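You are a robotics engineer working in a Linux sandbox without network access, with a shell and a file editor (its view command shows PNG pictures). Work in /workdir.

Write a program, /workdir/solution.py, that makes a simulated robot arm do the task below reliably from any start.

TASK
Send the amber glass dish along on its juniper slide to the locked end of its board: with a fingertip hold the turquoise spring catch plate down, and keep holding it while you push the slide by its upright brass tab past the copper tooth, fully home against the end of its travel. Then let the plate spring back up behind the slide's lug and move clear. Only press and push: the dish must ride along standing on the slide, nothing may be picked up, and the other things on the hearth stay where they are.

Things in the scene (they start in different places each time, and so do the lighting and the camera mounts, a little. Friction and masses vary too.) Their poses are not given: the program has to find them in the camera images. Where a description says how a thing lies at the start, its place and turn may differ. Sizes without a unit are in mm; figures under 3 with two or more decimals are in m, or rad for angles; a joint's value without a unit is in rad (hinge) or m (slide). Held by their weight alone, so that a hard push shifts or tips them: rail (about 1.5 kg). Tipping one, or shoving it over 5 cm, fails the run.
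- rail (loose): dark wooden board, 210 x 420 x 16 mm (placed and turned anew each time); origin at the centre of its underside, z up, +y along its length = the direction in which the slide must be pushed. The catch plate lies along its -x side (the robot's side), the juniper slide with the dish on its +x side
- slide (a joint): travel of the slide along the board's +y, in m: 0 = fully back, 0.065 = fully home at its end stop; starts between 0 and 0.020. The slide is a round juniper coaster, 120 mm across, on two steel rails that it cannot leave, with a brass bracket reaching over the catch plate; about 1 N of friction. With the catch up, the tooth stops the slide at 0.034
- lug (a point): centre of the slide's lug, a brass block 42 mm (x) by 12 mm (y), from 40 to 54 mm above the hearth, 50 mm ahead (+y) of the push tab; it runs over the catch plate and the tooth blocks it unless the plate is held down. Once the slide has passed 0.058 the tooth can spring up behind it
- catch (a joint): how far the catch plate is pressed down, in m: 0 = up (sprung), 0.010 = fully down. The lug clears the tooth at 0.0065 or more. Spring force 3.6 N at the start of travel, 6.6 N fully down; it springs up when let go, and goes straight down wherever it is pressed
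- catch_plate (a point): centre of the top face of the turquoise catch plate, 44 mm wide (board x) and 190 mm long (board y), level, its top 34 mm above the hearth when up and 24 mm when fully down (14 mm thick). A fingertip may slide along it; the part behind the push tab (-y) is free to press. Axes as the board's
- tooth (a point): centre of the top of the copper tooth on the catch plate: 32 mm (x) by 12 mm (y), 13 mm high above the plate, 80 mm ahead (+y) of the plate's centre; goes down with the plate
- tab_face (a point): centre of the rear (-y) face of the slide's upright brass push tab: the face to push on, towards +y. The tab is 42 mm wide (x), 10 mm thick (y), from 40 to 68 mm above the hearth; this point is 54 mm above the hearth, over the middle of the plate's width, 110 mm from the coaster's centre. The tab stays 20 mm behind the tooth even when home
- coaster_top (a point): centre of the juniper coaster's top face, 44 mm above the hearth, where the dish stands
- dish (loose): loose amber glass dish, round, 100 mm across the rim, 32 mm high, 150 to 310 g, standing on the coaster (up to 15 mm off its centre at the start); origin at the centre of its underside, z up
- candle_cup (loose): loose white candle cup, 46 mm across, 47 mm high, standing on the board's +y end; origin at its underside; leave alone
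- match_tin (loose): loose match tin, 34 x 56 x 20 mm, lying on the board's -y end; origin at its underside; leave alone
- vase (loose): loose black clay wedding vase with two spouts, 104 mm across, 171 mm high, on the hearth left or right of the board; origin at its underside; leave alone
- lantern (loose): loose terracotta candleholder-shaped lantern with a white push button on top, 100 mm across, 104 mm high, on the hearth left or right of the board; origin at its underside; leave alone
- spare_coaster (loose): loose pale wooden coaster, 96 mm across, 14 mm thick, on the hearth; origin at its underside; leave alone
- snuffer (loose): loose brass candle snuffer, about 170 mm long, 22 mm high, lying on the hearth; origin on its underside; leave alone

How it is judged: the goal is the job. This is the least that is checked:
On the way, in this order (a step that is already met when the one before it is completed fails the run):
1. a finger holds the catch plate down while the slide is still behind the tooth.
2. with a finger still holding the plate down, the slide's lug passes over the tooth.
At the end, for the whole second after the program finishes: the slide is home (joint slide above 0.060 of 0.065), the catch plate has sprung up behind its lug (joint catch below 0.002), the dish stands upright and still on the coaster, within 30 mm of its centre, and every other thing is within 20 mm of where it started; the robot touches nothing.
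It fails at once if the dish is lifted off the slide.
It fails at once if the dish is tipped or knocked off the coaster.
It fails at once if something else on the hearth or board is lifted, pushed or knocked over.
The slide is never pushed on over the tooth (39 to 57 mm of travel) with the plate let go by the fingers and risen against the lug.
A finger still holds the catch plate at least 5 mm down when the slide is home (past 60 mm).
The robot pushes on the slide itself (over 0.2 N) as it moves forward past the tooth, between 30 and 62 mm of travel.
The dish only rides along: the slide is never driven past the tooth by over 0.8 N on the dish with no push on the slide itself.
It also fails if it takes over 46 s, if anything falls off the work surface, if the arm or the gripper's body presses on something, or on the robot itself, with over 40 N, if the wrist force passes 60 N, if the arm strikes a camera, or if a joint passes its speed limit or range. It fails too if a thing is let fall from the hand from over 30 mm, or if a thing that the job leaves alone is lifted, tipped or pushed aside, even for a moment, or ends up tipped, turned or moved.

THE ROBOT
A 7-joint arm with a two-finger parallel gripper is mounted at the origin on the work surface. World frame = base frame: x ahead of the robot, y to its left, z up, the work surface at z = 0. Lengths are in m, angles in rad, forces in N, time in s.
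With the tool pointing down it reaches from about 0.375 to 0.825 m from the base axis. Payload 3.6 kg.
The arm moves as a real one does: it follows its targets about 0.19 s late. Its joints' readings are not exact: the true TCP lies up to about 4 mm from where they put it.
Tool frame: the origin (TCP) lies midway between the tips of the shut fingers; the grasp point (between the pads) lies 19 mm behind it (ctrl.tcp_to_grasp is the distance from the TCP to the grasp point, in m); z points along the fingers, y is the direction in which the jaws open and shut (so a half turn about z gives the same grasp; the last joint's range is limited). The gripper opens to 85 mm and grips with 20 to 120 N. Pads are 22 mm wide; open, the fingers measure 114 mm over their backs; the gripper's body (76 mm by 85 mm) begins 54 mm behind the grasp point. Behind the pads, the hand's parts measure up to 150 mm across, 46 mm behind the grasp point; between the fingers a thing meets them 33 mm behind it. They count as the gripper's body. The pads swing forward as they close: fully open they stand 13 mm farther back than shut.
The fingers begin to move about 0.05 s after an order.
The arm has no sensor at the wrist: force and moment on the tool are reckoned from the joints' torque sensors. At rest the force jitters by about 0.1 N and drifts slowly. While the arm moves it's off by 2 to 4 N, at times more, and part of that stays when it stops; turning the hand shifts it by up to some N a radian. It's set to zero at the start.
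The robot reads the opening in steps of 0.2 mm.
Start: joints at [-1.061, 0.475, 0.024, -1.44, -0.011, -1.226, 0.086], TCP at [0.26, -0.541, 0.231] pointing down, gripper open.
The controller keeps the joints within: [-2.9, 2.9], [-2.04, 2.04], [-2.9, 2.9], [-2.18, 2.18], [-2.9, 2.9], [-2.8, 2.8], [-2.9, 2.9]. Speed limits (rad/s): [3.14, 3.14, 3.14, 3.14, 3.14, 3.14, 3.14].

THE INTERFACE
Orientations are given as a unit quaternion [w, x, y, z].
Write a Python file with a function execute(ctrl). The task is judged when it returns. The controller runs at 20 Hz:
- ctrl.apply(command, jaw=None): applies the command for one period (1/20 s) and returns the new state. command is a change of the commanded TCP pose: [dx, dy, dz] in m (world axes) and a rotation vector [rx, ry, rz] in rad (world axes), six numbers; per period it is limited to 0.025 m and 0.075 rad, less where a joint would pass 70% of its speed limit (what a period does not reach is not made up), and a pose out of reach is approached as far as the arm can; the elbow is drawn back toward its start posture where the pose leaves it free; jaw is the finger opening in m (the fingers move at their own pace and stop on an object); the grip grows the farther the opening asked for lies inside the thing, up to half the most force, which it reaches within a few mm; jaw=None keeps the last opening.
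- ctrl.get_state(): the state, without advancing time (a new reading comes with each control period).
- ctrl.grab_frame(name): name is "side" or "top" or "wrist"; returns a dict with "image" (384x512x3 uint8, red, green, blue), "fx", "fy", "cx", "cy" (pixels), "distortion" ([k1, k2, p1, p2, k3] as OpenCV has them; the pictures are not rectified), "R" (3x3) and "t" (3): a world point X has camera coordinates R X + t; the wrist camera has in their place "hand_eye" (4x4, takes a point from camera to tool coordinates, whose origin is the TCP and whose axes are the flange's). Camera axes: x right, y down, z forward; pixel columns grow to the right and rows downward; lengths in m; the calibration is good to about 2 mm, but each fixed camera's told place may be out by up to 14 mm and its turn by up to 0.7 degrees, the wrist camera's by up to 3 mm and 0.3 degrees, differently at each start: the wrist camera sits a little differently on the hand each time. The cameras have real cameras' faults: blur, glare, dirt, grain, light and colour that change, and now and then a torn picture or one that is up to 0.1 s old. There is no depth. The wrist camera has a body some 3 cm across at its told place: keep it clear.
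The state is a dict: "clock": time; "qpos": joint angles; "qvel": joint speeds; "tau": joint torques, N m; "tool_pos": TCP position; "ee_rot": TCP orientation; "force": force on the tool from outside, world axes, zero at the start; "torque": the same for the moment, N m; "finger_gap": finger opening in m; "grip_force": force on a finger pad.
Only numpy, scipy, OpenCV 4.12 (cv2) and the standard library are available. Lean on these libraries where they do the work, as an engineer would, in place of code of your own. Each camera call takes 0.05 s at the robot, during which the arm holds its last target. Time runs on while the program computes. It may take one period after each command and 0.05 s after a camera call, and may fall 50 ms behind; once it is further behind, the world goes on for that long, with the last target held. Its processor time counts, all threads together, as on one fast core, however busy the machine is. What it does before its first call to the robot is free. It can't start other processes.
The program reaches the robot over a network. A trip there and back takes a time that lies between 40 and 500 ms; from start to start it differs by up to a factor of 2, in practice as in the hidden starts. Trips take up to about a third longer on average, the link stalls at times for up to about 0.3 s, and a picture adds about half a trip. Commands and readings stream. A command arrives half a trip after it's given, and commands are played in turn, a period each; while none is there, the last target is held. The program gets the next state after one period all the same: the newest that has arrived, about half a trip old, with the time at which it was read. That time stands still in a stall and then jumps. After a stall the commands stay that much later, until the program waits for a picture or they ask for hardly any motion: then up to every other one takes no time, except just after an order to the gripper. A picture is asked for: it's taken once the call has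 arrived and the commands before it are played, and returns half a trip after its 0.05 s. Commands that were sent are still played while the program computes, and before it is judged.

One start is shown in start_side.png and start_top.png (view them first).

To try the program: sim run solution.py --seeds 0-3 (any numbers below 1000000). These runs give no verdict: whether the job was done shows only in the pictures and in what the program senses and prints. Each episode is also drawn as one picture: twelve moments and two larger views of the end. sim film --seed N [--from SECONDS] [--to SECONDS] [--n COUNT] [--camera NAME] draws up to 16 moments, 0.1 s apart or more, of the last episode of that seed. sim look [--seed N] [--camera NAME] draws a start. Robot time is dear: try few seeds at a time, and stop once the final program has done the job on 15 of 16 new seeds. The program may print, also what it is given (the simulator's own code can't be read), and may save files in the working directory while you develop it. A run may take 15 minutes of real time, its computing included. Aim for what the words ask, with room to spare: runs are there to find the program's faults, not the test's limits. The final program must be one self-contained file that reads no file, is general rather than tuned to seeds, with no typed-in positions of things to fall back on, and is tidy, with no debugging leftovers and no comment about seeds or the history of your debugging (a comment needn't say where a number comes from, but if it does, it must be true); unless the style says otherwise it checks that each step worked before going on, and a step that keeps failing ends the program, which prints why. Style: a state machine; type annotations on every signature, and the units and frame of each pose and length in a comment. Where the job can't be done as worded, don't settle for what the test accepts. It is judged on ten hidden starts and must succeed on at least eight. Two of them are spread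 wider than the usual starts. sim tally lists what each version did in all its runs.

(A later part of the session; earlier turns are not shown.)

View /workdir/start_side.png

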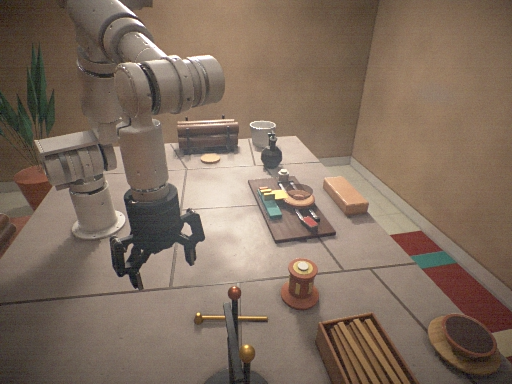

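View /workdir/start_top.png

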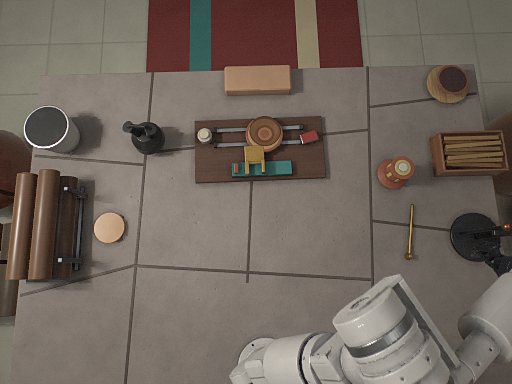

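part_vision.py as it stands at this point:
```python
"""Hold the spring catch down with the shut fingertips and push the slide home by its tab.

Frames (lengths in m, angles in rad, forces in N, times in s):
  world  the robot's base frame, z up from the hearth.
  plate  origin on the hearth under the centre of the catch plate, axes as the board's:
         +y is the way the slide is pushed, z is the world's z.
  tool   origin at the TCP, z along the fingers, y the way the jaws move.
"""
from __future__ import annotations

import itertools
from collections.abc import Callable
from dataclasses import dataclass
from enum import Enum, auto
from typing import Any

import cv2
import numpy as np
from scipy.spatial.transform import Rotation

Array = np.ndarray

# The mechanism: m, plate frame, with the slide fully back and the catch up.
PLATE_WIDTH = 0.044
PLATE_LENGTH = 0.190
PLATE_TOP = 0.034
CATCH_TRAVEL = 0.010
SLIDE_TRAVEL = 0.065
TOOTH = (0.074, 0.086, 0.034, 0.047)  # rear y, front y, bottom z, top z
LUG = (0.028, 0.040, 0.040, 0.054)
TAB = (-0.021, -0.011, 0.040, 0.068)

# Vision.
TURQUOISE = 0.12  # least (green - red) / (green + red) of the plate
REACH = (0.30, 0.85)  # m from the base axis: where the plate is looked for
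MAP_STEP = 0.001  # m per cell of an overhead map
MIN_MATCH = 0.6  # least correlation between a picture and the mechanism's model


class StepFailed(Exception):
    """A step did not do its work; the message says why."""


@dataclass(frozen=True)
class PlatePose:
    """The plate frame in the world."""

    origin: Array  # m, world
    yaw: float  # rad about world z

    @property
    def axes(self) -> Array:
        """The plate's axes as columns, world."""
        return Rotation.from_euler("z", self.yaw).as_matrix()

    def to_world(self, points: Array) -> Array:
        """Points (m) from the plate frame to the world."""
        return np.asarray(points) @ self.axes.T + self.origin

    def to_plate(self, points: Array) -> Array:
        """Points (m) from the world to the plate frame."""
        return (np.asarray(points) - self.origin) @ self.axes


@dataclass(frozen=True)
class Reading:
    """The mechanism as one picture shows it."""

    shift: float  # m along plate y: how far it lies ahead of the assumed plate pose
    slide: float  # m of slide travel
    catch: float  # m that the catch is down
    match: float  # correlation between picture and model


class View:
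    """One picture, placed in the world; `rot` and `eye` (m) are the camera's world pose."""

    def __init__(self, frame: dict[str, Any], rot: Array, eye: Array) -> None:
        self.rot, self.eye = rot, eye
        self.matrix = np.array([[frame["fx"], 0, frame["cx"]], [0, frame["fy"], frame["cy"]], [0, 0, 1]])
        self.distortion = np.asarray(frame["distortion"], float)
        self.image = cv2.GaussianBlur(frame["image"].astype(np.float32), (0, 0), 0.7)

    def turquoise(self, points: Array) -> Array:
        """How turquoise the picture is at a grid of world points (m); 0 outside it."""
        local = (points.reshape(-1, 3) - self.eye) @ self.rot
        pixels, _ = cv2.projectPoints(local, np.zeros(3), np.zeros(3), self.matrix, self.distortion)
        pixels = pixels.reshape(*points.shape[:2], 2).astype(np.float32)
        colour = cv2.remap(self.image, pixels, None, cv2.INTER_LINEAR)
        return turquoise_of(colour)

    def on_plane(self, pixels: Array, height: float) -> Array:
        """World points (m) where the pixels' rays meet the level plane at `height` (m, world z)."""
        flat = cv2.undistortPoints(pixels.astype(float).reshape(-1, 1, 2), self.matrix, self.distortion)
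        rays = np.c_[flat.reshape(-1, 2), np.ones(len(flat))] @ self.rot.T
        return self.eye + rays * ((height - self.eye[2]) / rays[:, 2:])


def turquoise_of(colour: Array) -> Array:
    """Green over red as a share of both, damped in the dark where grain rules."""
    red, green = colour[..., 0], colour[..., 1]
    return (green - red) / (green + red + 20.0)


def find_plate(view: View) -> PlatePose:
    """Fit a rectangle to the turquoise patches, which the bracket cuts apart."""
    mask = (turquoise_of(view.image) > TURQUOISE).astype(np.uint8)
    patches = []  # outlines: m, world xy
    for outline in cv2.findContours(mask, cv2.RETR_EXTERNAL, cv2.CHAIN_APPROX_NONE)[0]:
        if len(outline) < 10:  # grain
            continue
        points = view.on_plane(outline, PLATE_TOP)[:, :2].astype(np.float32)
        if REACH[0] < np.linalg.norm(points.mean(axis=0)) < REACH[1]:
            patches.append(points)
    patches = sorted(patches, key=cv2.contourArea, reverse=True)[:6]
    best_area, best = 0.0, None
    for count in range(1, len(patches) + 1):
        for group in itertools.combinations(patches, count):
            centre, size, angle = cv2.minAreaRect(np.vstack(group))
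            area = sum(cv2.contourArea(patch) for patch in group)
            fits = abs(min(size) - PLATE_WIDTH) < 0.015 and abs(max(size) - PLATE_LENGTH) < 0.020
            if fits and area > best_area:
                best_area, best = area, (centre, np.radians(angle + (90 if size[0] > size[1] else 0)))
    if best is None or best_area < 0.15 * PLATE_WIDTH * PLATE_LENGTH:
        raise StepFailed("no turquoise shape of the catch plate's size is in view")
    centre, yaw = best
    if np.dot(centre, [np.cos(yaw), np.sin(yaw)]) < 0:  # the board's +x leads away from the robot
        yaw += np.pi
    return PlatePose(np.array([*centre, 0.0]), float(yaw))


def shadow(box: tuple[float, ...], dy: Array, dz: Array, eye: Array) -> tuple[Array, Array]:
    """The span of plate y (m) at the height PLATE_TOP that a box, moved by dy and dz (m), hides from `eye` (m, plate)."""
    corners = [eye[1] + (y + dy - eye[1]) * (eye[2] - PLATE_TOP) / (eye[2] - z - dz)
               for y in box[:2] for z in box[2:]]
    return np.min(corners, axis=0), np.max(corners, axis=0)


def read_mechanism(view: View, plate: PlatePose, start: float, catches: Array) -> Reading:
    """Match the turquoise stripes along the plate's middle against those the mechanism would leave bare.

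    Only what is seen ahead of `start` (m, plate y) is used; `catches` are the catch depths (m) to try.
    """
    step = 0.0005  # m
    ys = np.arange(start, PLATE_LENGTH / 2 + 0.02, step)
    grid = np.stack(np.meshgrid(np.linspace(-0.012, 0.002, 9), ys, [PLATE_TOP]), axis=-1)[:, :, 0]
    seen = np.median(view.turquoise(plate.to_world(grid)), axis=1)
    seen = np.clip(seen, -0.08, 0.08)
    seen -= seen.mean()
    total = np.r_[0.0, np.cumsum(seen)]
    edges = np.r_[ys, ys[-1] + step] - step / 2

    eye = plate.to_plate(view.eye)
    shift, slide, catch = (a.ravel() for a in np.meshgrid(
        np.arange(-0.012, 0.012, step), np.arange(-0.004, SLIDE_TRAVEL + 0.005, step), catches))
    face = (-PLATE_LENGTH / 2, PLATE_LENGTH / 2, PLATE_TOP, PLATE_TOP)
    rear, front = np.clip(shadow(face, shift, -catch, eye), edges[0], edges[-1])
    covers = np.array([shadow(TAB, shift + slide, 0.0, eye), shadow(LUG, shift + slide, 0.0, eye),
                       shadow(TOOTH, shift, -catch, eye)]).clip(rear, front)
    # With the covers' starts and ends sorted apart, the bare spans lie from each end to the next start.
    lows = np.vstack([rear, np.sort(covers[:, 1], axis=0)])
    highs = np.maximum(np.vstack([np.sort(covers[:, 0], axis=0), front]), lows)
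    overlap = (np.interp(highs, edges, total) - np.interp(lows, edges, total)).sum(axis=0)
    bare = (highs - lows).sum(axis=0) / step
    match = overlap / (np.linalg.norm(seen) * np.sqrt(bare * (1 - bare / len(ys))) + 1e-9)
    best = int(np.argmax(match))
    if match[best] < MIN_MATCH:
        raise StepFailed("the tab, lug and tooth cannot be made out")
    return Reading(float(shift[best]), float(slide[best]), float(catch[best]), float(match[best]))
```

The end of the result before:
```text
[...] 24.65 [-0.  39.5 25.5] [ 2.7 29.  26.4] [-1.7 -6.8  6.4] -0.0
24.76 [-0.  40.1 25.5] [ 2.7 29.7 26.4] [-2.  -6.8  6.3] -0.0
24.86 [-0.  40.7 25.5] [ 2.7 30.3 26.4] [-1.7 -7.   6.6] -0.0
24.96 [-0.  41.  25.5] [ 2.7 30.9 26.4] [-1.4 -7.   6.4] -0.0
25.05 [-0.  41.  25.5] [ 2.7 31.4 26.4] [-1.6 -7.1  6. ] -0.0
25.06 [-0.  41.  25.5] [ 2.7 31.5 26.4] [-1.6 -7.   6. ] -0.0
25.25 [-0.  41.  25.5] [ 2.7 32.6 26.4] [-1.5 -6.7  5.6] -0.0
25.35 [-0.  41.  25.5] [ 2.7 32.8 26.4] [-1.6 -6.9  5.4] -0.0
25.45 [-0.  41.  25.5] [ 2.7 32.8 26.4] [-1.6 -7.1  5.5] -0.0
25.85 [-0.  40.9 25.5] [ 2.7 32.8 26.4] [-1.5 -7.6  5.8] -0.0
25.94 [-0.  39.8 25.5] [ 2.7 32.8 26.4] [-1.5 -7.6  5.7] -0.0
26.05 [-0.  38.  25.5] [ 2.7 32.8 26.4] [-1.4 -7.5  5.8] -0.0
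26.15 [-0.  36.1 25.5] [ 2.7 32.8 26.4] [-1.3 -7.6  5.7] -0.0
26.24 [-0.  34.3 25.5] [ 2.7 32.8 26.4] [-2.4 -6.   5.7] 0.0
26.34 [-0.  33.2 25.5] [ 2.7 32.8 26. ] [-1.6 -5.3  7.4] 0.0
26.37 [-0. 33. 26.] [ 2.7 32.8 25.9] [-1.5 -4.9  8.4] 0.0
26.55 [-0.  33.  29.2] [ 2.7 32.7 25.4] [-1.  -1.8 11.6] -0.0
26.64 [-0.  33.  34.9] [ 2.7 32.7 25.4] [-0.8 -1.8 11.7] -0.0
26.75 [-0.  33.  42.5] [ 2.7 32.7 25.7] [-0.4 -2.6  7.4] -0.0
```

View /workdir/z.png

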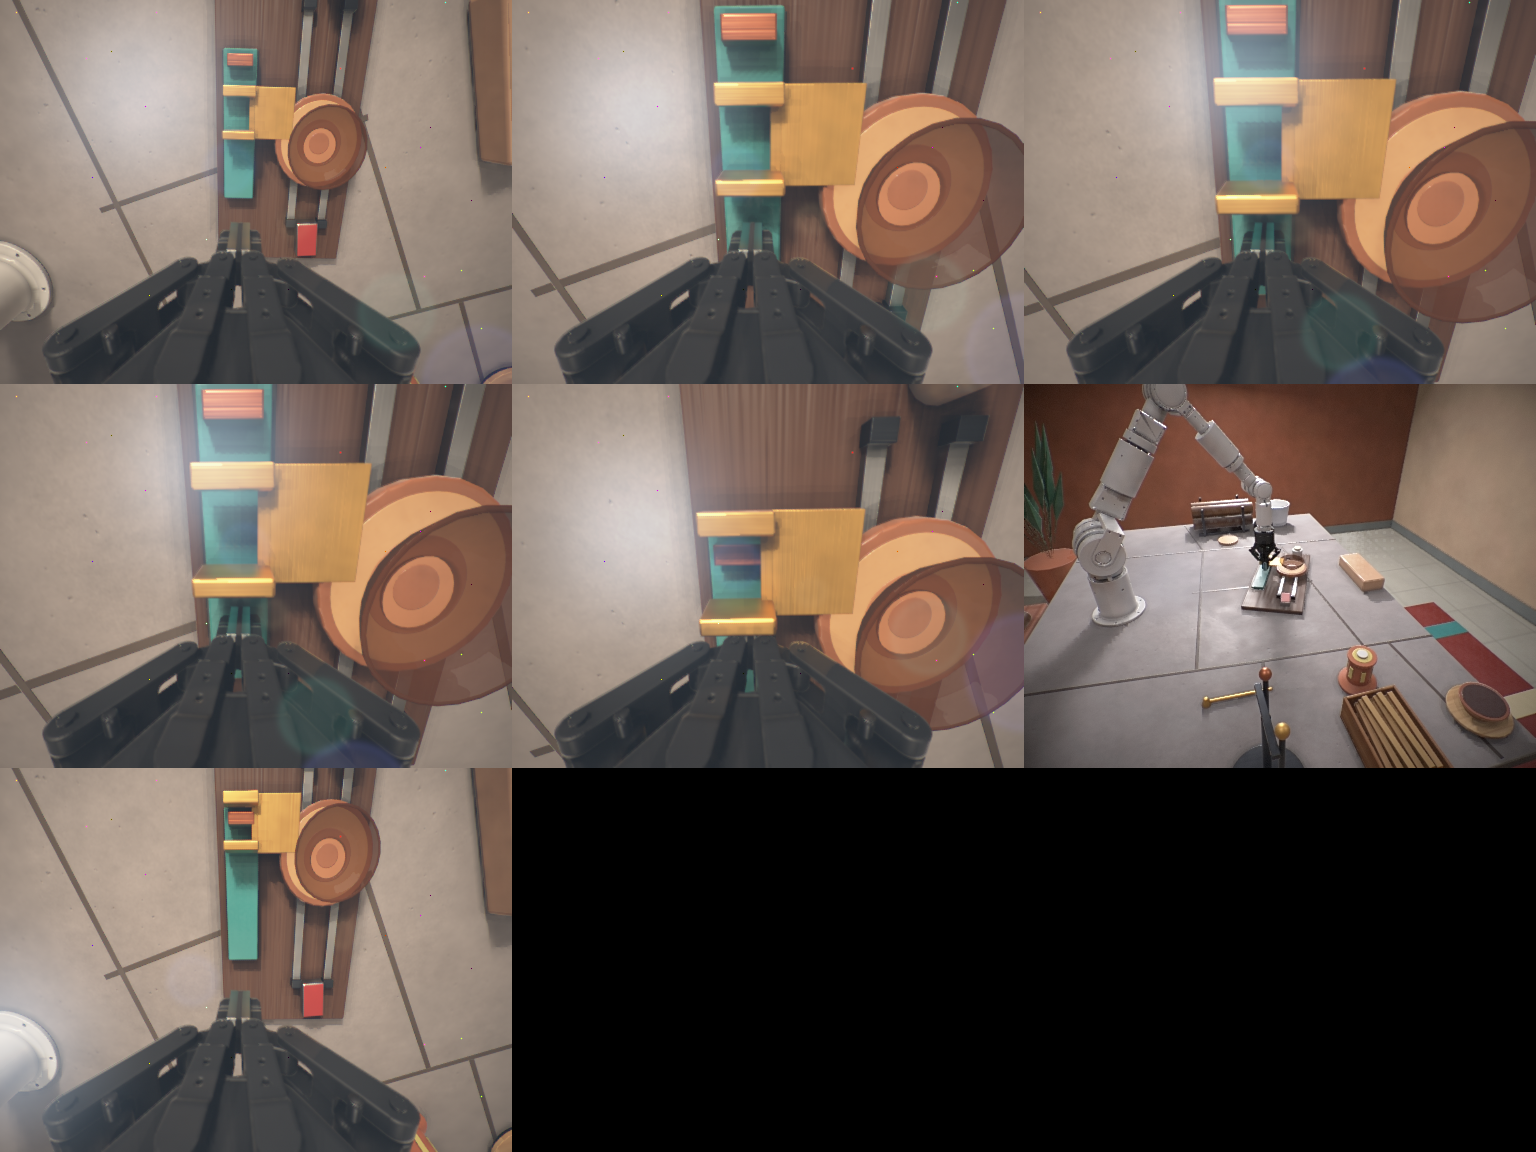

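```bash
cd /workdir; python3 - <<'E'
s=open('part_vision.py').read()
s=s.replace('''TURQUOISE = 0.12  # least (green - red) / (green + red) of the plate
''','''TURQUOISE_LEVELS = (0.12, 0.08, 0.17, 0.05)  # thresholds on turquoise_of(), tried in turn
''').replace("MAP_STEP = 0.001  # m per cell of an overhead map\n","")
s=s.replace('''and the mechanism's model
''','''and the mechanism's model

# Motion: places are the TCP's, in m in the plate frame.
PERIOD = 0.05  # s
TRANSIT_HEIGHT = 0.28  # well over the tallest thing on the hearth
VIEWPOINTS = ((0.0, -0.068, 0.20), (0.02, -0.068, 0.23), (-0.02, -0.068, 0.23))
FINGER_HALF_WIDTH = 0.011
TAB_GAP = 0.020  # between finger and tab on the way down
HOVER_HEIGHT = 0.043
CREEP_HEIGHT = 0.030  # from here down the catch's bottom stop is felt for
HOLD_ABOVE_STOP = 0.0013  # the catch is held just off its stop, which keeps the friction low
HOME_Y = TAB[0] + SLIDE_TRAVEL - FINGER_HALF_WIDTH  # with the slide home
CALIBRATION_SLACK = 0.007  # m that a stop may lie from where it is expected
CREEP_SPEED = 0.003  # m/s
PUSH_SPEED = 0.020  # m/s
DOCK_SPEED = 0.006  # m/s
HEIGHT_GAIN = 0.08  # share of the height error corrected with each reading

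# Forces, N.
BOTTOM_FORCE = 12.0  # well over the spring's 6.6
LEAST_SPRING_FORCE = 2.0
END_STOP_RISE = 3.0  # over the sliding friction
JAM_FORCE = 15.0

# What counts as done, and when to give up.
HOME_SLIDE = 0.062  # m, as a picture shows it
CATCH_UP = 0.006  # m: a catch caught under the lug is farther down than this
MAX_FAILURES = 3  # of any one step
LAST_START = 28.0  # s: a press begun later would not end within the time allowed
''')
a=s.index('def find_plate');b=s.index('def shadow')
s=s[:a]+'''def fit_plate(view: View, mask: Array) -> PlatePose | None:
    """Fit a rectangle of the plate's size around patches of the mask; the bracket cuts the plate apart."""
    patches = []  # outlines: m, world xy
    for outline in cv2.findContours(mask.astype(np.uint8), cv2.RETR_EXTERNAL, cv2.CHAIN_APPROX_NONE)[0]:
        if len(outline) < 10:  # grain
            continue
        points = view.on_plane(outline, PLATE_TOP)[:, :2].astype(np.float32)
        if REACH[0] < np.linalg.norm(points.mean(axis=0)) < REACH[1]:
            patches.append(points)
    patches = sorted(patches, key=cv2.contourArea, reverse=True)[:6]
    best, best_area = None, 0.25 * PLATE_WIDTH * PLATE_LENGTH
    for count in range(1, len(patches) + 1):
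        for group in itertools.combinations(patches, count):
            centre, size, angle = cv2.minAreaRect(np.vstack(group))
            area = sum(cv2.contourArea(patch) for patch in group)
            if area > best_area and abs(min(size) - PLATE_WIDTH) < 0.015 and abs(max(size) - PLATE_LENGTH) < 0.020:
                # Of the two headings that fit, the board's +x is the one that leads away from the robot.
                bearing = np.arctan2(centre[1], centre[0])
                across = np.radians(angle + (90 if size[0] > size[1] else 0))
                yaw = bearing + (across - bearing + np.pi / 2) % np.pi - np.pi / 2
                best, best_area = PlatePose(np.array([*centre, 0.0]), float(yaw)), area
    return best


def find_plate(view: View) -> PlatePose:
    """Find the catch plate by its colour and size."""
    score = turquoise_of(view.image)
    for level in TURQUOISE_LEVELS:
        plate = fit_plate(view, score > level)
        if plate is not None:
            return plate
    raise StepFailed("no turquoise shape of the catch plate's size is in view")


'''+s[b:]
s=s.replace("    match: float  # correlation between picture and model\n","").replace(", float(match[best]))",")")
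s+='''

class Arm:
    """The arm, fingers shut and pointing down, and the pose it was last told to take."""

    def __init__(self, ctrl: Any) -> None:
        self.ctrl = ctrl
        self.state: dict[str, Any] = ctrl.get_state()
        self.target = self.position  # m, world: commanded TCP
        tool_x = self.rotation[:, 0]
        self.heading = float(np.arctan2(tool_x[1], tool_x[0]))  # rad, world: commanded way of the tool's x

    @property
    def position(self) -> Array:
        """Measured TCP: m, world."""
        return np.array(self.state["tool_pos"])

    @property
    def rotation(self) -> Array:
        """Measured tool axes as columns, world."""
        return Rotation.from_quat(np.roll(self.state["ee_rot"], -1)).as_matrix()

    @property
    def force(self) -> Array:
        """Force on the tool: N, world."""
        return np.array(self.state["force"])

    @property
    def clock(self) -> float:
        """Time of the newest reading, s."""
        return float(self.state["clock"])

    def step(self, move: Array, turn: float = 0.0) -> None:
        """For one period, shift the target by `move` (m, world) and turn it by `turn` (rad, world z)."""
        self.target = self.target + move
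        self.heading += turn
        self.state = self.ctrl.apply([*move, 0.0, 0.0, turn], jaw=0.0)

    def wait(self, duration: float) -> Array:
        """Hold the target for `duration` (s); return the median force meanwhile (N, world)."""
        forces = []
        for _ in range(round(duration / PERIOD)):
            self.step(np.zeros(3))
            forces.append(self.force)
        return np.median(forces, axis=0)

    def move(self, goal: Array, heading: float | None = None, speed: float = 0.15, guarded: bool = False) -> None:
        """Ease along a line to `goal` (m, world) and `heading` (rad, world) at a mean `speed` (m/s) at most.

        A guarded move ends in a failure if the tool lands on something.
        """
        path = goal - self.target
        turn = 0.0 if heading is None else heading - self.heading
        duration = max(np.linalg.norm(path) / speed, abs(turn) / 0.9, 0.5)
        phase = np.linspace(0.0, 1.0, int(np.ceil(duration / PERIOD)) + 1)
        free_force = self.force[2]
        for share in np.diff(phase ** 2 * (3 - 2 * phase)):
            self.step(path * share, turn * share)
            if guarded and self.force[2] - free_force > JAM_FORCE:
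                raise StepFailed("the fingers met something on the way down")

    def settle(self) -> None:
        """Wait until the arm has caught up with its target."""
        for _ in range(round(2.5 / PERIOD)):
            if np.linalg.norm(self.position - self.target) < 0.007:
                self.wait(0.3)
                return
            self.step(np.zeros(3))
        self.target = self.position
        raise StepFailed("the arm did not reach its target")

    def look(self, camera: str) -> View:
        """Take a picture; the arm must be at rest for the wrist camera."""
        frame = self.ctrl.grab_frame(camera)
        self.state = self.ctrl.get_state()
        if camera == "wrist":
            mount = np.asarray(frame["hand_eye"])
            return View(frame, self.rotation @ mount[:3, :3], self.position + self.rotation @ mount[:3, 3])
        rot = np.asarray(frame["R"]).T
        return View(frame, rot, -rot @ np.asarray(frame["t"]))


class State(Enum):
    """The steps of the job."""

    LOCATE = auto()
    TRANSIT = auto()
    SURVEY = auto()
    APPROACH = auto()
    PRESS = auto()
    PUSH = auto()
    RELEASE = auto()
    DONE = auto()


class Job:
    """The state machine. Each step returns the next state or raises StepFailed.

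    SURVEY both measures the start and checks the result: it ends the job only when it sees the
    slide home and the catch up, and otherwise begins another try.
    """

    def __init__(self, ctrl: Any) -> None:
        self.arm = Arm(ctrl)
        self.failures = dict.fromkeys(State, 0)
        self.plate = PlatePose(np.zeros(3), 0.0)  # set by LOCATE
        self.slide = 0.0  # m of travel at the last survey
        self.catch_zero: float | None = None  # m: what the first survey read for the sprung catch
        self.free_force = np.zeros(3)  # N, world: the reading with nothing touched
        self.hold_height: float | None = None  # m, world z of the TCP while it holds the catch down

    def run(self) -> None:
        """Step through the states, and print how the job ended."""
        # For each state: its step, and the state that follows a failure.
        steps: dict[State, tuple[Callable[[], State], State]] = {
            State.LOCATE: (self.locate, State.LOCATE),
            State.TRANSIT: (self.transit, State.TRANSIT),
            State.SURVEY: (self.survey, State.SURVEY),
            State.APPROACH: (self.approach, State.RELEASE),
            State.PRESS: (self.press, State.RELEASE),
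            State.PUSH: (self.push, State.RELEASE),
            State.RELEASE: (self.release, State.RELEASE),
        }
        state = State.LOCATE
        while state is not State.DONE:
            if state is State.APPROACH and self.arm.clock > LAST_START:
                print("Gave up: the slide is not seen locked at home, and no time is left for another try.")
                return
            step, fallback = steps[state]
            try:
                state = step()
            except StepFailed as why:
                print(f"{state.name} failed: {why}")
                self.failures[state] += 1
                if self.failures[state] == MAX_FAILURES:
                    if fallback is State.RELEASE:
                        self.lift_off()
                    print(f"Gave up: {state.name} failed {MAX_FAILURES} times.")
                    return
                state = fallback
        print(f"Done: the slide is home ({self.slide * 1000:.1f} mm by the camera) and the catch is up.")

    @property
    def heading(self) -> float:
        """Tool heading (rad, world) with a pad's edge to the tab and the wrist camera ahead of it."""
        return self.plate.yaw + np.pi / 2

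    @property
    def finger_y(self) -> float:
        """Measured TCP along the plate: m, plate y."""
        return float(self.plate.to_plate(self.arm.position)[1])

    @property
    def resistance(self) -> float:
        """Force against the push, N."""
        return float((self.free_force - self.arm.force) @ self.plate.axes[:, 1])

    def locate(self) -> State:
        """Find the plate roughly, from the top camera."""
        self.plate = find_plate(self.arm.look("top"))
        return State.TRANSIT

    def transit(self) -> State:
        """Shut the fingers and bring the hand over the plate."""
        self.arm.move(np.r_[self.arm.target[:2], TRANSIT_HEIGHT])
        self.arm.move(self.plate.to_world([*VIEWPOINTS[0][:2], TRANSIT_HEIGHT]), self.heading, speed=0.2)
        return State.SURVEY

    def measure(self) -> tuple[PlatePose, Reading]:
        """The plate's pose and the mechanism's state, from one wrist picture."""
        view = self.arm.look("wrist")
        plate = find_plate(view)
        reading = read_mechanism(view, plate, -PLATE_LENGTH / 2 - 0.02, np.arange(-0.008, 0.017, 0.002))
        return PlatePose(plate.to_world([0.0, reading.shift, 0.0]), plate.yaw), reading

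    def survey(self) -> State:
        """Measure the mechanism from above, twice over; after a failure, from another place."""
        self.arm.move(self.plate.to_world(VIEWPOINTS[self.failures[State.SURVEY]]), self.heading)
        self.arm.settle()
        (other_plate, other), (plate, reading) = self.measure(), self.measure()
        if np.linalg.norm(plate.origin - other_plate.origin) > 0.004 or abs(reading.slide - other.slide) > 0.004:
            raise StepFailed("two pictures disagree")
        self.plate, self.slide = plate, (reading.slide + other.slide) / 2
        catch = (reading.catch + other.catch) / 2
        if self.catch_zero is None:
            self.catch_zero = catch
        if self.slide >= HOME_SLIDE and catch - self.catch_zero < CATCH_UP:
            return State.DONE
        return State.APPROACH

    def approach(self) -> State:
        """Hover just over the free part of the plate, behind the tab."""
        y = TAB[0] + self.slide - TAB_GAP - FINGER_HALF_WIDTH
        self.arm.move(self.plate.to_world([0.0, y, TAB[3] + 0.03]), self.heading)
        self.arm.move(self.plate.to_world([0.0, y, HOVER_HEIGHT]), speed=0.07, guarded=True)
        self.arm.settle()
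        if self.arm.state["finger_gap"] > 0.003:
            raise StepFailed("the fingers are not shut")
        self.free_force = self.arm.wait(0.25)
        return State.PRESS

    def press(self) -> State:
        """Press the catch down until its stop is felt, then ease off that stop."""
        arm = self.arm
        expected = PLATE_TOP - CATCH_TRAVEL  # m, world z
        arm.move(np.r_[arm.target[:2], CREEP_HEIGHT], speed=0.015, guarded=True)
        while arm.force[2] - self.free_force[2] < BOTTOM_FORCE:
            if arm.target[2] < expected - CALIBRATION_SLACK - 0.003:
                raise StepFailed("the catch's bottom stop was not felt")
            arm.step(np.array([0.0, 0.0, -CREEP_SPEED * PERIOD]))
        bottom = arm.position[2]
        if abs(bottom - expected) > CALIBRATION_SLACK:
            raise StepFailed(f"the fingers were stopped {bottom * 1000:.0f} mm above the hearth")
        self.hold_height = bottom + HOLD_ABOVE_STOP
        arm.step(np.array([0.0, 0.0, self.hold_height - arm.target[2]]))
        arm.wait(0.4)
        if arm.wait(0.25)[2] - self.free_force[2] < LEAST_SPRING_FORCE:
            raise StepFailed("the catch's spring is not felt")
        return State.PUSH

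    def glide(self, speed: float) -> None:
        """For one period, move along plate y at `speed` (m/s) and keep the catch's depth.

        Friction at the fingertip bends the arm up or down by about as much as the catch has
        to spare, so the height is steered on the measured TCP.
        """
        rise = np.clip(self.hold_height - self.arm.position[2], -0.003, 0.003) * HEIGHT_GAIN
        self.arm.step(self.plate.axes @ [0.0, speed * PERIOD, rise])

    def push(self) -> State:
        """Slide the fingertips along the held plate, taking the tab along, until the end stop is felt."""
        deadline = self.arm.clock + 10.0
        trace: list[tuple[float, float, float]] = []  # time (s), finger_y (m), resistance (N)
        while self.finger_y < HOME_Y + CALIBRATION_SLACK:
            near_home = self.finger_y > HOME_Y - 2 * CALIBRATION_SLACK
            self.glide(DOCK_SPEED if near_home else PUSH_SPEED)
            trace.append((self.arm.clock, self.finger_y, self.resistance))
            if self.finger_y > HOME_Y - CALIBRATION_SLACK and has_docked(np.array(trace)):
                return State.RELEASE
            if self.resistance > JAM_FORCE or self.arm.clock > deadline:
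                raise StepFailed(f"the slide stuck {(HOME_Y - self.finger_y) * 1000:.0f} mm short of home")
        raise StepFailed("the slide's end stop was not felt")

    def lift_off(self) -> None:
        """Take the load off the tab, then let the catch up and rise clear of the slide."""
        arm = self.arm
        if self.hold_height is not None:
            lead = self.plate.to_plate(arm.target)[1] - self.finger_y  # m that the arm is wound up by
            duration = 0.9
            for _ in range(round(duration / PERIOD)):
                self.glide(-(lead + 0.003) / duration)
            self.hold_height = None
            arm.move(arm.target + self.plate.axes @ [0.0, -0.004, 0.015], speed=0.025)
        arm.move(np.r_[arm.target[:2], max(arm.target[2], TAB[3] + 0.04)], speed=0.1)

    def release(self) -> State:
        """Let go of the mechanism; the survey that follows shows the result."""
        self.lift_off()
        return State.SURVEY


def has_docked(trace: Array) -> bool:
    """Whether a push, as rows of time (s), travel (m) and resistance (N), has come up against a stop.

    The force reading wanders and the joints stick, so it takes both signs: the finger has all but
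    stopped, and the resistance stands over what it was along the last stretch of the way.
    """
    time, travel, resistance = trace.T
    sliding = resistance[(travel > travel[-1] - 0.010) & (travel < travel[-1] - 0.002)]
    if len(sliding) == 0:
        return False
    window = 0.4  # s
    advance = travel[-1] - np.interp(time[-1] - window, time, travel)
    return bool(advance < 0.5 * DOCK_SPEED * window
                and np.median(resistance[-3:]) - np.median(sliding) > END_STOP_RISE)


def execute(ctrl: Any) -> None:
    """Do the job."""
    Job(ctrl).run()
'''
open('solution.py','w').write(s)
E
cat > an.py <<'E'
import pickle,sys,glob,os
from solution import *
np.set_printoptions(precision=1,suppress=True,linewidth=190)
def mk(n,f,s):
    R=Rotation.from_quat(s['ee_rot'],scalar_first=True).as_matrix();H=f['hand_eye']
    return View(f,R@H[:3,:3],s['tool_pos']+R@H[:3,3])
N=int(sys.argv[1]);ims=[]
for fn in sorted(glob.glob('data/run*'),key=os.path.getmtime)[-N:]:
    log,fr=pickle.load(open(fn,'rb'));print(fn,'T',log[-1][1]['clock'],'q7',min(s['qpos'][6] for _,s in log))
    w=[x for x in fr if x[0]=='wrist'];p0=None
    for x in w:
        try:
            v=mk(*x);p=find_plate(v);r=read_mechanism(v,p,-.115,np.arange(-.008,.017,.002));p=PlatePose(p.to_world([0,r.shift,0]),p.yaw);p0=p0 or p
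            print('   ',p.origin*1e3,p0.to_plate(p.origin)[:2]*1e3,'yaw %.1f shift %.1f slide %.1f catch %.0f'%(np.degrees(p.yaw),r.shift*1e3,r.slide*1e3,r.catch*1e3))
        except StepFailed as e: print('   ',e)
    A=np.array([np.r_[s['clock'],p0.to_plate(P)*1e3,p0.to_plate(s['tool_pos'])*1e3,s['force']@p0.axes] for P,s in log])
    low=np.nonzero(A[:,3]<45)[0];f0=np.median(A[low[0]+10:low[0]+18,7:],0);A[:,7:]-=f0
    ib=low[np.argmax(A[low,9]>12)];zb=A[ib,6];ie=low[np.argmax(A[low,2])]
    seg=A[ib:ie+8];seg=seg[seg[:,5]>-5]
    print('    bottom %.1f peakFz %.1f  z-bottom over tooth..home %.1f..%.1f  x %.1f..%.1f  yend %.1f slideF %.1f endF %.1f'%(zb,A[low,9].max(),seg[:,6].min()-zb,seg[:,6].max()-zb,seg[:,4].min(),seg[:,4].max(),seg[:,5].max(),-np.median(seg[seg[:,5]<25,8]),-seg[:,8].min()))
    if len(sys.argv)>2:
        for a in A[ib-6:low[-1]+10:3]: print(a)
    ims.append(cv2.hconcat([x[1]['image'][:260,150:406,::-1] for x in (w[0],w[-1])]))
while len(ims)%3: ims.append(ims[0]*0)
cv2.imwrite('z.png',cv2.vconcat([cv2.hconcat(ims[k:k+3]) for k in range(0,len(ims),3)]))
E
cat solution.py logger.py > dev.py; sim run dev.py --seeds 3-4; python3 an.py 2 v
```

```text
seed 3: ran (24.43 s)
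  peaks (forces smoothed over 0.04 s; joint_speed as a share of its limit): {'wrist_N': 17.11, 'joint_speed': 0.29}
  printed:
    PUSH failed: the slide's end stop was not felt
    Done: the slide is home (65.2 mm by the camera) and the catch is up.
    data/run_838792.pkl
seed 4: ran (24.03 s, 0.05 s of it while the program computed)
  peaks (forces smoothed over 0.04 s; joint_speed as a share of its limit): {'wrist_N': 16.13, 'joint_speed': 0.22}
  printed:
    PUSH failed: the slide's end stop was not felt
    Done: the slide is home (64.2 mm by the camera) and the catch is up.
    data/run_167391.pkl
seed 3 drawn, picture: /workdir/pics/film_4_3.png
seed 4 drawn, picture: /workdir/pics/film_4_4.png
2 run
data/run_167391.pkl T 22.2583 q7 -1.283556020125075
    [553.1 -43.8   0. ] [0. 0.] yaw -24.2 shift 0.0 slide 12.0 catch 2
    [553.1 -43.1   0. ] [-0.4  0.7] yaw -24.1 shift 0.0 slide 12.0 catch 2
    [558.7 -30.8   0. ] [-0.2 14.2] yaw -26.6 shift 1.0 slide 64.0 catch 0
    [558.4 -31.1   0. ] [-0.4 13.8] yaw -26.1 shift 1.0 slide 64.5 catch 0
    bottom 23.5 peakFz 15.9  z-bottom over tooth..home 1.2..1.4  x -1.9..-0.7  yend 42.4 slideF 6.8 endF 7.9
[ 10.8  -0.3 -39.3  22.3  -1.4 -40.2  23.8   2.5   1.6   5.4]
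[ 10.9  -0.3 -39.3  21.9  -1.4 -40.2  23.6   1.4   1.7   8.7]
[ 11.1  -0.3 -39.3  21.4  -1.3 -40.2  23.5   0.2   1.2  12.6]
[ 11.2  -0.3 -39.3  24.8  -1.3 -40.2  23.4  -0.7   1.   15.9]
[ 11.4  -0.3 -39.3  24.8  -1.3 -40.2  23.5  -0.4   1.   11.4]
[ 11.6  -0.3 -39.3  24.8  -1.4 -40.2  23.7   1.6   1.5   5.6]
[ 11.7  -0.3 -39.3  24.8  -1.4 -40.2  23.8   1.7   1.7   5.2]
[ 11.8  -0.3 -38.3  24.8  -1.4 -40.2  24.    1.8   1.6   5.4]
[ 12.   -0.3 -35.3  25.   -1.4 -40.2  24.1   1.7   1.6   5.1]
[ 12.2  -0.3 -32.3  25.2  -1.3 -40.2  24.4   0.5   1.5   4.9]
[ 12.3  -0.3 -29.3  25.2  -1.3 -40.1  25.   -0.6  -0.9   4.6]
[ 12.4  -0.3 -26.3  25.1  -1.3 -40.1  25.5  -0.4  -2.2   4.4]
[ 12.6  -0.3 -23.3  24.9  -1.5 -39.4  25.7  -0.4  -3.2   4.5]
[ 12.8  -0.3 -20.3  24.7  -1.9 -37.1  25.5  -1.1  -4.3   4.8]
[ 12.9  -0.3 -17.3  24.5  -2.  -34.2  25.3  -1.6  -4.7   4.7]
[ 13.1  -0.3 -14.3  24.4  -2.1 -31.3  25.1  -2.3  -5.1   5. ]
[ 13.2  -0.3 -11.3  24.4  -2.1 -28.3  24.9  -2.3  -4.6   5.7]
[ 13.3  -0.3  -8.3  24.4  -2.  -25.4  24.8  -2.2  -4.6   5.8]
[ 13.5  -0.3  -5.3  24.4  -2.  -22.9  24.7  -2.5  -6.    5.6]
[ 13.7  -0.3  -2.3  24.4  -2.  -20.   24.7  -2.4  -5.4   5.7]
[ 13.8  -0.4   0.7  24.4  -1.9 -17.3  24.7  -2.4  -5.6   5.2]
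[ 14.   -0.4   3.7  24.4  -1.9 -13.9  24.7  -2.   -5.4   5. ]
[ 14.1  -0.4   6.7  24.5  -1.9 -11.1  24.7  -1.9  -6.    5.4]
[14.2 -0.4  9.7 24.5 -1.9 -8.1 24.7 -1.9 -5.5  4.7]
[14.4 -0.4 12.7 24.5 -1.9 -5.3 24.7 -2.5 -5.6  4.6]
[14.6 -0.4 15.7 24.5 -1.8 -1.9 24.7 -1.9 -5.5  4.9]
[14.7 -0.4 18.7 24.5 -1.8  0.7 24.7 -2.  -5.6  4.9]
[14.8 -0.4 21.7 24.6 -1.8  3.8 24.7 -2.1 -6.1  5. ]
[15.  -0.4 24.7 24.6 -1.7  6.6 24.7 -1.7 -6.4  4.7]
[15.2 -0.4 27.7 24.6 -1.7  9.7 24.8 -1.2 -7.4  4.4]
[15.3 -0.4 30.7 24.6 -1.6 12.6 24.8 -1.3 -6.8  3.7]
[15.4 -0.4 33.7 24.6 -1.6 15.5 24.8 -1.9 -6.8  5. ]
[15.6 -0.4 36.7 24.6 -1.5 18.4 24.8 -1.8 -7.   4.9]
[15.8 -0.4 39.  24.6 -1.5 21.3 24.8 -2.  -6.6  5.1]
[15.9 -0.4 39.9 24.6 -1.4 24.3 24.8 -1.9 -7.1  5.3]
[16.  -0.4 40.8 24.6 -1.4 25.5 24.8 -2.4 -6.9  4.8]
[16.2 -0.4 41.7 24.5 -1.3 27.4 24.8 -3.  -7.3  4.8]
[16.3 -0.4 42.6 24.5 -1.3 28.1 24.8 -2.9 -7.8  4.6]
[16.5 -0.4 43.5 24.5 -1.2 29.  24.8 -2.7 -7.3  5. ]
[16.7 -0.4 44.4 24.5 -1.1 29.8 24.8 -2.4 -7.2  4.7]
[16.8 -0.4 45.3 24.5 -1.1 30.6 24.8 -2.1 -7.3  4.6]
[16.9 -0.4 46.2 24.5 -1.  31.4 24.8 -2.4 -7.8  4.7]
[17.1 -0.4 47.1 24.5 -1.  32.3 24.8 -2.6 -7.6  4.7]
[17.2 -0.4 48.  24.4 -0.9 33.3 24.8 -2.1 -7.9  4.7]
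[17.4 -0.4 48.9 24.4 -0.9 34.1 24.8 -2.2 -7.5  5. ]
[17.5 -0.4 49.8 24.4 -0.9 35.  24.8 -2.  -7.3  4.9]
[17.7 -0.4 50.7 24.4 -0.8 36.  24.8 -1.8 -6.9  4.9]
[17.8 -0.4 51.6 24.4 -0.8 36.8 24.8 -1.9 -6.9  5.1]
[18.  -0.4 52.5 24.4 -0.8 37.8 24.8 -1.9 -6.9  5. ]
[18.1 -0.4 53.4 24.4 -0.7 38.6 24.8 -1.4 -7.1  5.2]
[18.3 -0.4 54.3 24.4 -0.7 39.5 24.8 -1.2 -7.7  4.8]
[18.4 -0.4 55.2 24.4 -0.7 40.4 24.8 -1.1 -7.5  5.1]
[18.6 -0.4 53.5 24.4 -0.7 41.3 24.8 -1.  -7.7  4.8]
[18.8 -0.4 50.5 24.4 -0.7 42.2 24.8 -1.4 -7.8  5.1]
[18.9 -0.4 47.6 24.4 -0.6 42.4 24.8 -1.3 -7.5  5.1]
[19.1 -0.4 44.6 24.4 -0.6 42.3 24.7 -2.6 -5.4  6. ]
[19.2 -0.4 41.6 24.4 -0.7 42.3 24.  -0.9 -4.4  6.4]
[19.3 -0.4 38.7 24.7 -0.6 42.2 23.5 -2.3  0.2 13. ]
[19.5 -0.4 37.4 25.7 -0.7 42.2 23.5 -0.7 -0.3 12.3]
[19.6 -0.4 36.4 29.7 -0.8 42.1 23.6  0.8  5.1  8.4]
[19.8 -0.4 35.  34.8 -1.2 41.  23.8 -0.6  4.9  4.8]
[19.9 -0.4 33.9 38.8 -1.6 40.1 26.5 -1.4  5.3  3.8]
[20.1 -0.4 33.7 40.8 -2.5 37.4 31.3 -1.6  3.6  1.4]
[20.2 -0.4 33.7 53.3 -3.6 33.8 35.4 -2.5  0.8 -1.4]
[20.4 -0.4 33.7 73.9 -2.9 30.5 39.3 -2.   1.2 -1.9]
[20.6 -0.4 33.7 94.5 -3.4 27.3 48.6 -1.4 -0.7 -1.6]
data/run_838792.pkl T 22.6583 q7 -1.9185196776681939
    [ 521.4 -120.9    0. ] [0. 0.] yaw 4.2 shift 0.5 slide 2.0 catch -2
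    [ 523.5 -121.4    0. ] [ 2.  -0.6] yaw 3.7 shift 0.5 slide 1.5 catch -2
    [ 521.1 -109.     0. ] [ 0.5 11.9] yaw 2.2 shift 1.0 slide 65.0 catch -4
    [ 521.1 -108.7    0. ] [ 0.5 12.2] yaw 2.1 shift 1.0 slide 65.5 catch -4
    bottom 23.4 peakFz 16.6  z-bottom over tooth..home 1.3..1.3  x -1.8..-0.4  yend 41.5 slideF 7.3 endF 7.8
[ 10.9   1.6 -50.9  22.    0.1 -51.2  23.6   2.8  -0.8   5.4]
[ 11.1   1.6 -50.9  21.6   0.2 -51.2  23.5   1.5   0.    9.6]
[ 11.2   1.6 -50.9  21.1   0.2 -51.2  23.4   0.8   0.7  13.2]
[ 11.4   1.6 -50.9  24.7   0.2 -51.3  23.3   0.    1.2  16.3]
[ 11.5   1.6 -50.9  24.7   0.2 -51.2  23.4   0.    0.9  12.4]
[ 11.7   1.6 -50.9  24.7   0.2 -51.2  23.5   1.7  -0.1   6.8]
[ 11.8   1.6 -50.9  24.7   0.2 -51.2  23.7   2.1  -0.5   4.7]
[ 12.    1.6 -49.9  24.8   0.2 -51.2  23.8   2.2  -0.4   4.6]
[ 12.1   1.6 -46.9  25.    0.2 -51.2  23.9   2.   -0.5   4.6]
[ 12.2   1.6 -43.9  25.1   0.1 -51.2  24.    3.4  -1.1   4.4]
[ 12.4   1.6 -40.9  25.3   0.1 -51.2  24.1   4.6  -1.8   4.5]
[ 12.6   1.7 -37.9  25.4  -0.  -50.9  24.3   2.6  -3.6   4.3]
[ 12.7   1.7 -34.9  25.5  -0.8 -48.8  23.9   1.1  -4.9   4. ]
[ 12.9   1.7 -31.9  25.7  -1.4 -46.9  24.1   1.2  -4.5   4.2]
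[ 13.    1.8 -28.9  25.8  -1.9 -45.2  24.4   1.2  -4.7   3.4]
[ 13.2   1.8 -25.9  25.9  -2.3 -42.   24.5   0.   -5.    3.5]
[ 13.3   1.8 -22.9  25.9  -2.4 -39.1  24.5  -0.2  -4.9   3.6]
[ 13.5   1.8 -19.9  26.   -2.4 -36.1  24.6  -0.1  -5.1   3.5]
[ 13.6   1.9 -16.9  26.   -2.4 -33.6  24.7   0.5  -6.1   2.7]
[ 13.8   1.9 -13.9  26.   -2.4 -30.6  24.7  -0.1  -5.9   3.5]
[ 13.9   1.9 -10.9  26.   -2.4 -27.7  24.7  -0.2  -5.9   3.7]
[ 14.1   1.9  -7.9  26.   -2.3 -24.6  24.7  -0.3  -5.7   4.2]
[ 14.2   2.   -4.9  26.   -2.3 -21.6  24.7   0.   -5.5   4.5]
[ 14.4   2.   -1.9  25.9  -2.2 -18.6  24.7   0.1  -5.8   4. ]
[ 14.5   2.    1.1  25.9  -2.1 -15.8  24.7  -0.2  -5.9   3.8]
[ 14.7   2.1   4.1  25.9  -2.  -12.6  24.7  -1.1  -5.7   3.6]
[14.8  2.1  7.1 25.9 -2.  -9.6 24.7 -1.1 -6.2  3.5]
[14.9  2.1 10.1 25.9 -1.9 -7.1 24.7 -1.1 -6.1  3.8]
[14.9  2.1 13.1 25.9 -1.9 -7.1 24.7 -1.1 -6.1  3.8]
[15.2  2.2 16.1 25.9 -1.7 -1.1 24.7 -0.9 -6.5  4.5]
[15.4  2.2 19.1 25.9 -1.7  0.7 24.7 -0.6 -7.1  4.3]
[15.5  2.2 22.1 25.9 -1.7  3.1 24.7 -0.3 -7.2  3.8]
[15.7  2.2 25.1 25.9 -1.6  6.4 24.7  0.7 -7.   4.3]
[15.9  2.3 28.1 25.9 -1.5  9.4 24.7  1.  -7.2  4.5]
[16.   2.3 31.1 25.9 -1.4 12.4 24.7  1.2 -7.6  4.9]
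[16.2  2.3 34.1 25.9 -1.4 15.4 24.7  0.4 -7.7  4.6]
[16.3  2.4 37.1 25.9 -1.3 18.4 24.7  0.5 -7.5  5.2]
[16.5  2.4 38.  25.9 -1.2 21.4 24.7 -0.1 -7.7  5.3]
[16.6  2.4 38.9 25.9 -1.1 24.4 24.7 -0.2 -6.9  4.5]
[16.8  2.4 39.8 25.9 -1.1 26.7 24.7 -0.9 -7.2  4.4]
[16.9  2.4 40.7 25.9 -1.  27.8 24.7 -0.9 -7.1  4.4]
[17.1  2.4 41.6 25.9 -1.  28.7 24.7 -0.8 -6.8  4.4]
[17.2  2.4 42.5 25.9 -0.9 29.7 24.7 -0.  -6.7  4.6]
[17.4  2.4 43.4 25.9 -0.8 30.6 24.7 -0.1 -6.4  4.8]
[17.5  2.4 44.3 25.9 -0.8 31.4 24.7 -0.  -6.2  4.7]
[17.7  2.4 45.2 25.9 -0.7 32.4 24.7  0.3 -6.5  4.7]
[17.8  2.4 46.1 25.9 -0.7 33.3 24.7  0.5 -6.1  4.8]
[18.   2.4 47.  25.9 -0.6 34.2 24.7  0.7 -6.1  5.1]
[18.1  2.4 47.9 25.9 -0.6 35.1 24.7  0.6 -6.5  5. ]
[18.3  2.5 48.8 25.9 -0.6 36.  24.7  1.2 -6.9  5.3]
[18.4  2.5 49.7 25.8 -0.5 36.8 24.7  1.6 -7.4  5.3]
[18.6  2.5 50.6 25.8 -0.5 37.7 24.7  1.7 -7.4  5. ]
[18.7  2.5 51.5 25.8 -0.5 38.6 24.7  1.5 -6.9  5. ]
[18.9  2.5 52.4 25.8 -0.5 39.5 24.7  1.9 -6.7  4.8]
[19.   2.5 49.8 25.8 -0.4 40.4 24.7  1.8 -7.1  4.8]
[19.2  2.4 47.1 25.8 -0.4 41.3 24.7  1.5 -7.   4.8]
[19.3  2.4 44.5 25.8 -0.4 41.5 24.7  1.5 -6.8  5.1]
[19.5  2.4 41.8 25.8 -0.4 41.5 24.5  1.  -4.6  5.7]
[19.6  2.4 39.2 25.9 -0.4 41.4 24.2  1.4 -2.7  5.4]
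[19.8  2.3 36.5 26.  -0.5 41.4 24.1  2.8 -1.2  5.2]
[19.9  2.3 36.  28.  -0.5 41.4 24.3  1.6 -0.4  5.2]
[20.1  2.3 34.7 32.6 -0.5 40.9 24.4  2.   5.3  5.3]
[20.2  2.3 33.4 37.6 -0.8 39.4 24.8  1.7  5.1  5.1]
[20.4  2.3 32.6 40.8 -0.9 38.5 26.1  0.7  5.2  4. ]
[20.5  2.3 32.5 44.7 -1.2 36.7 31.6  0.9  3.7  1.3]
[20.7  2.3 32.5 60.5 -1.2 33.2 37.   0.7  0.4 -1.7]
[20.8  2.3 32.5 81.6 -1.  30.6 40.9  0.3  0.4 -2.1]
[ 21.    2.3  32.5 100.1  -1.   28.7  50.1   1.    0.1  -2.2]
```

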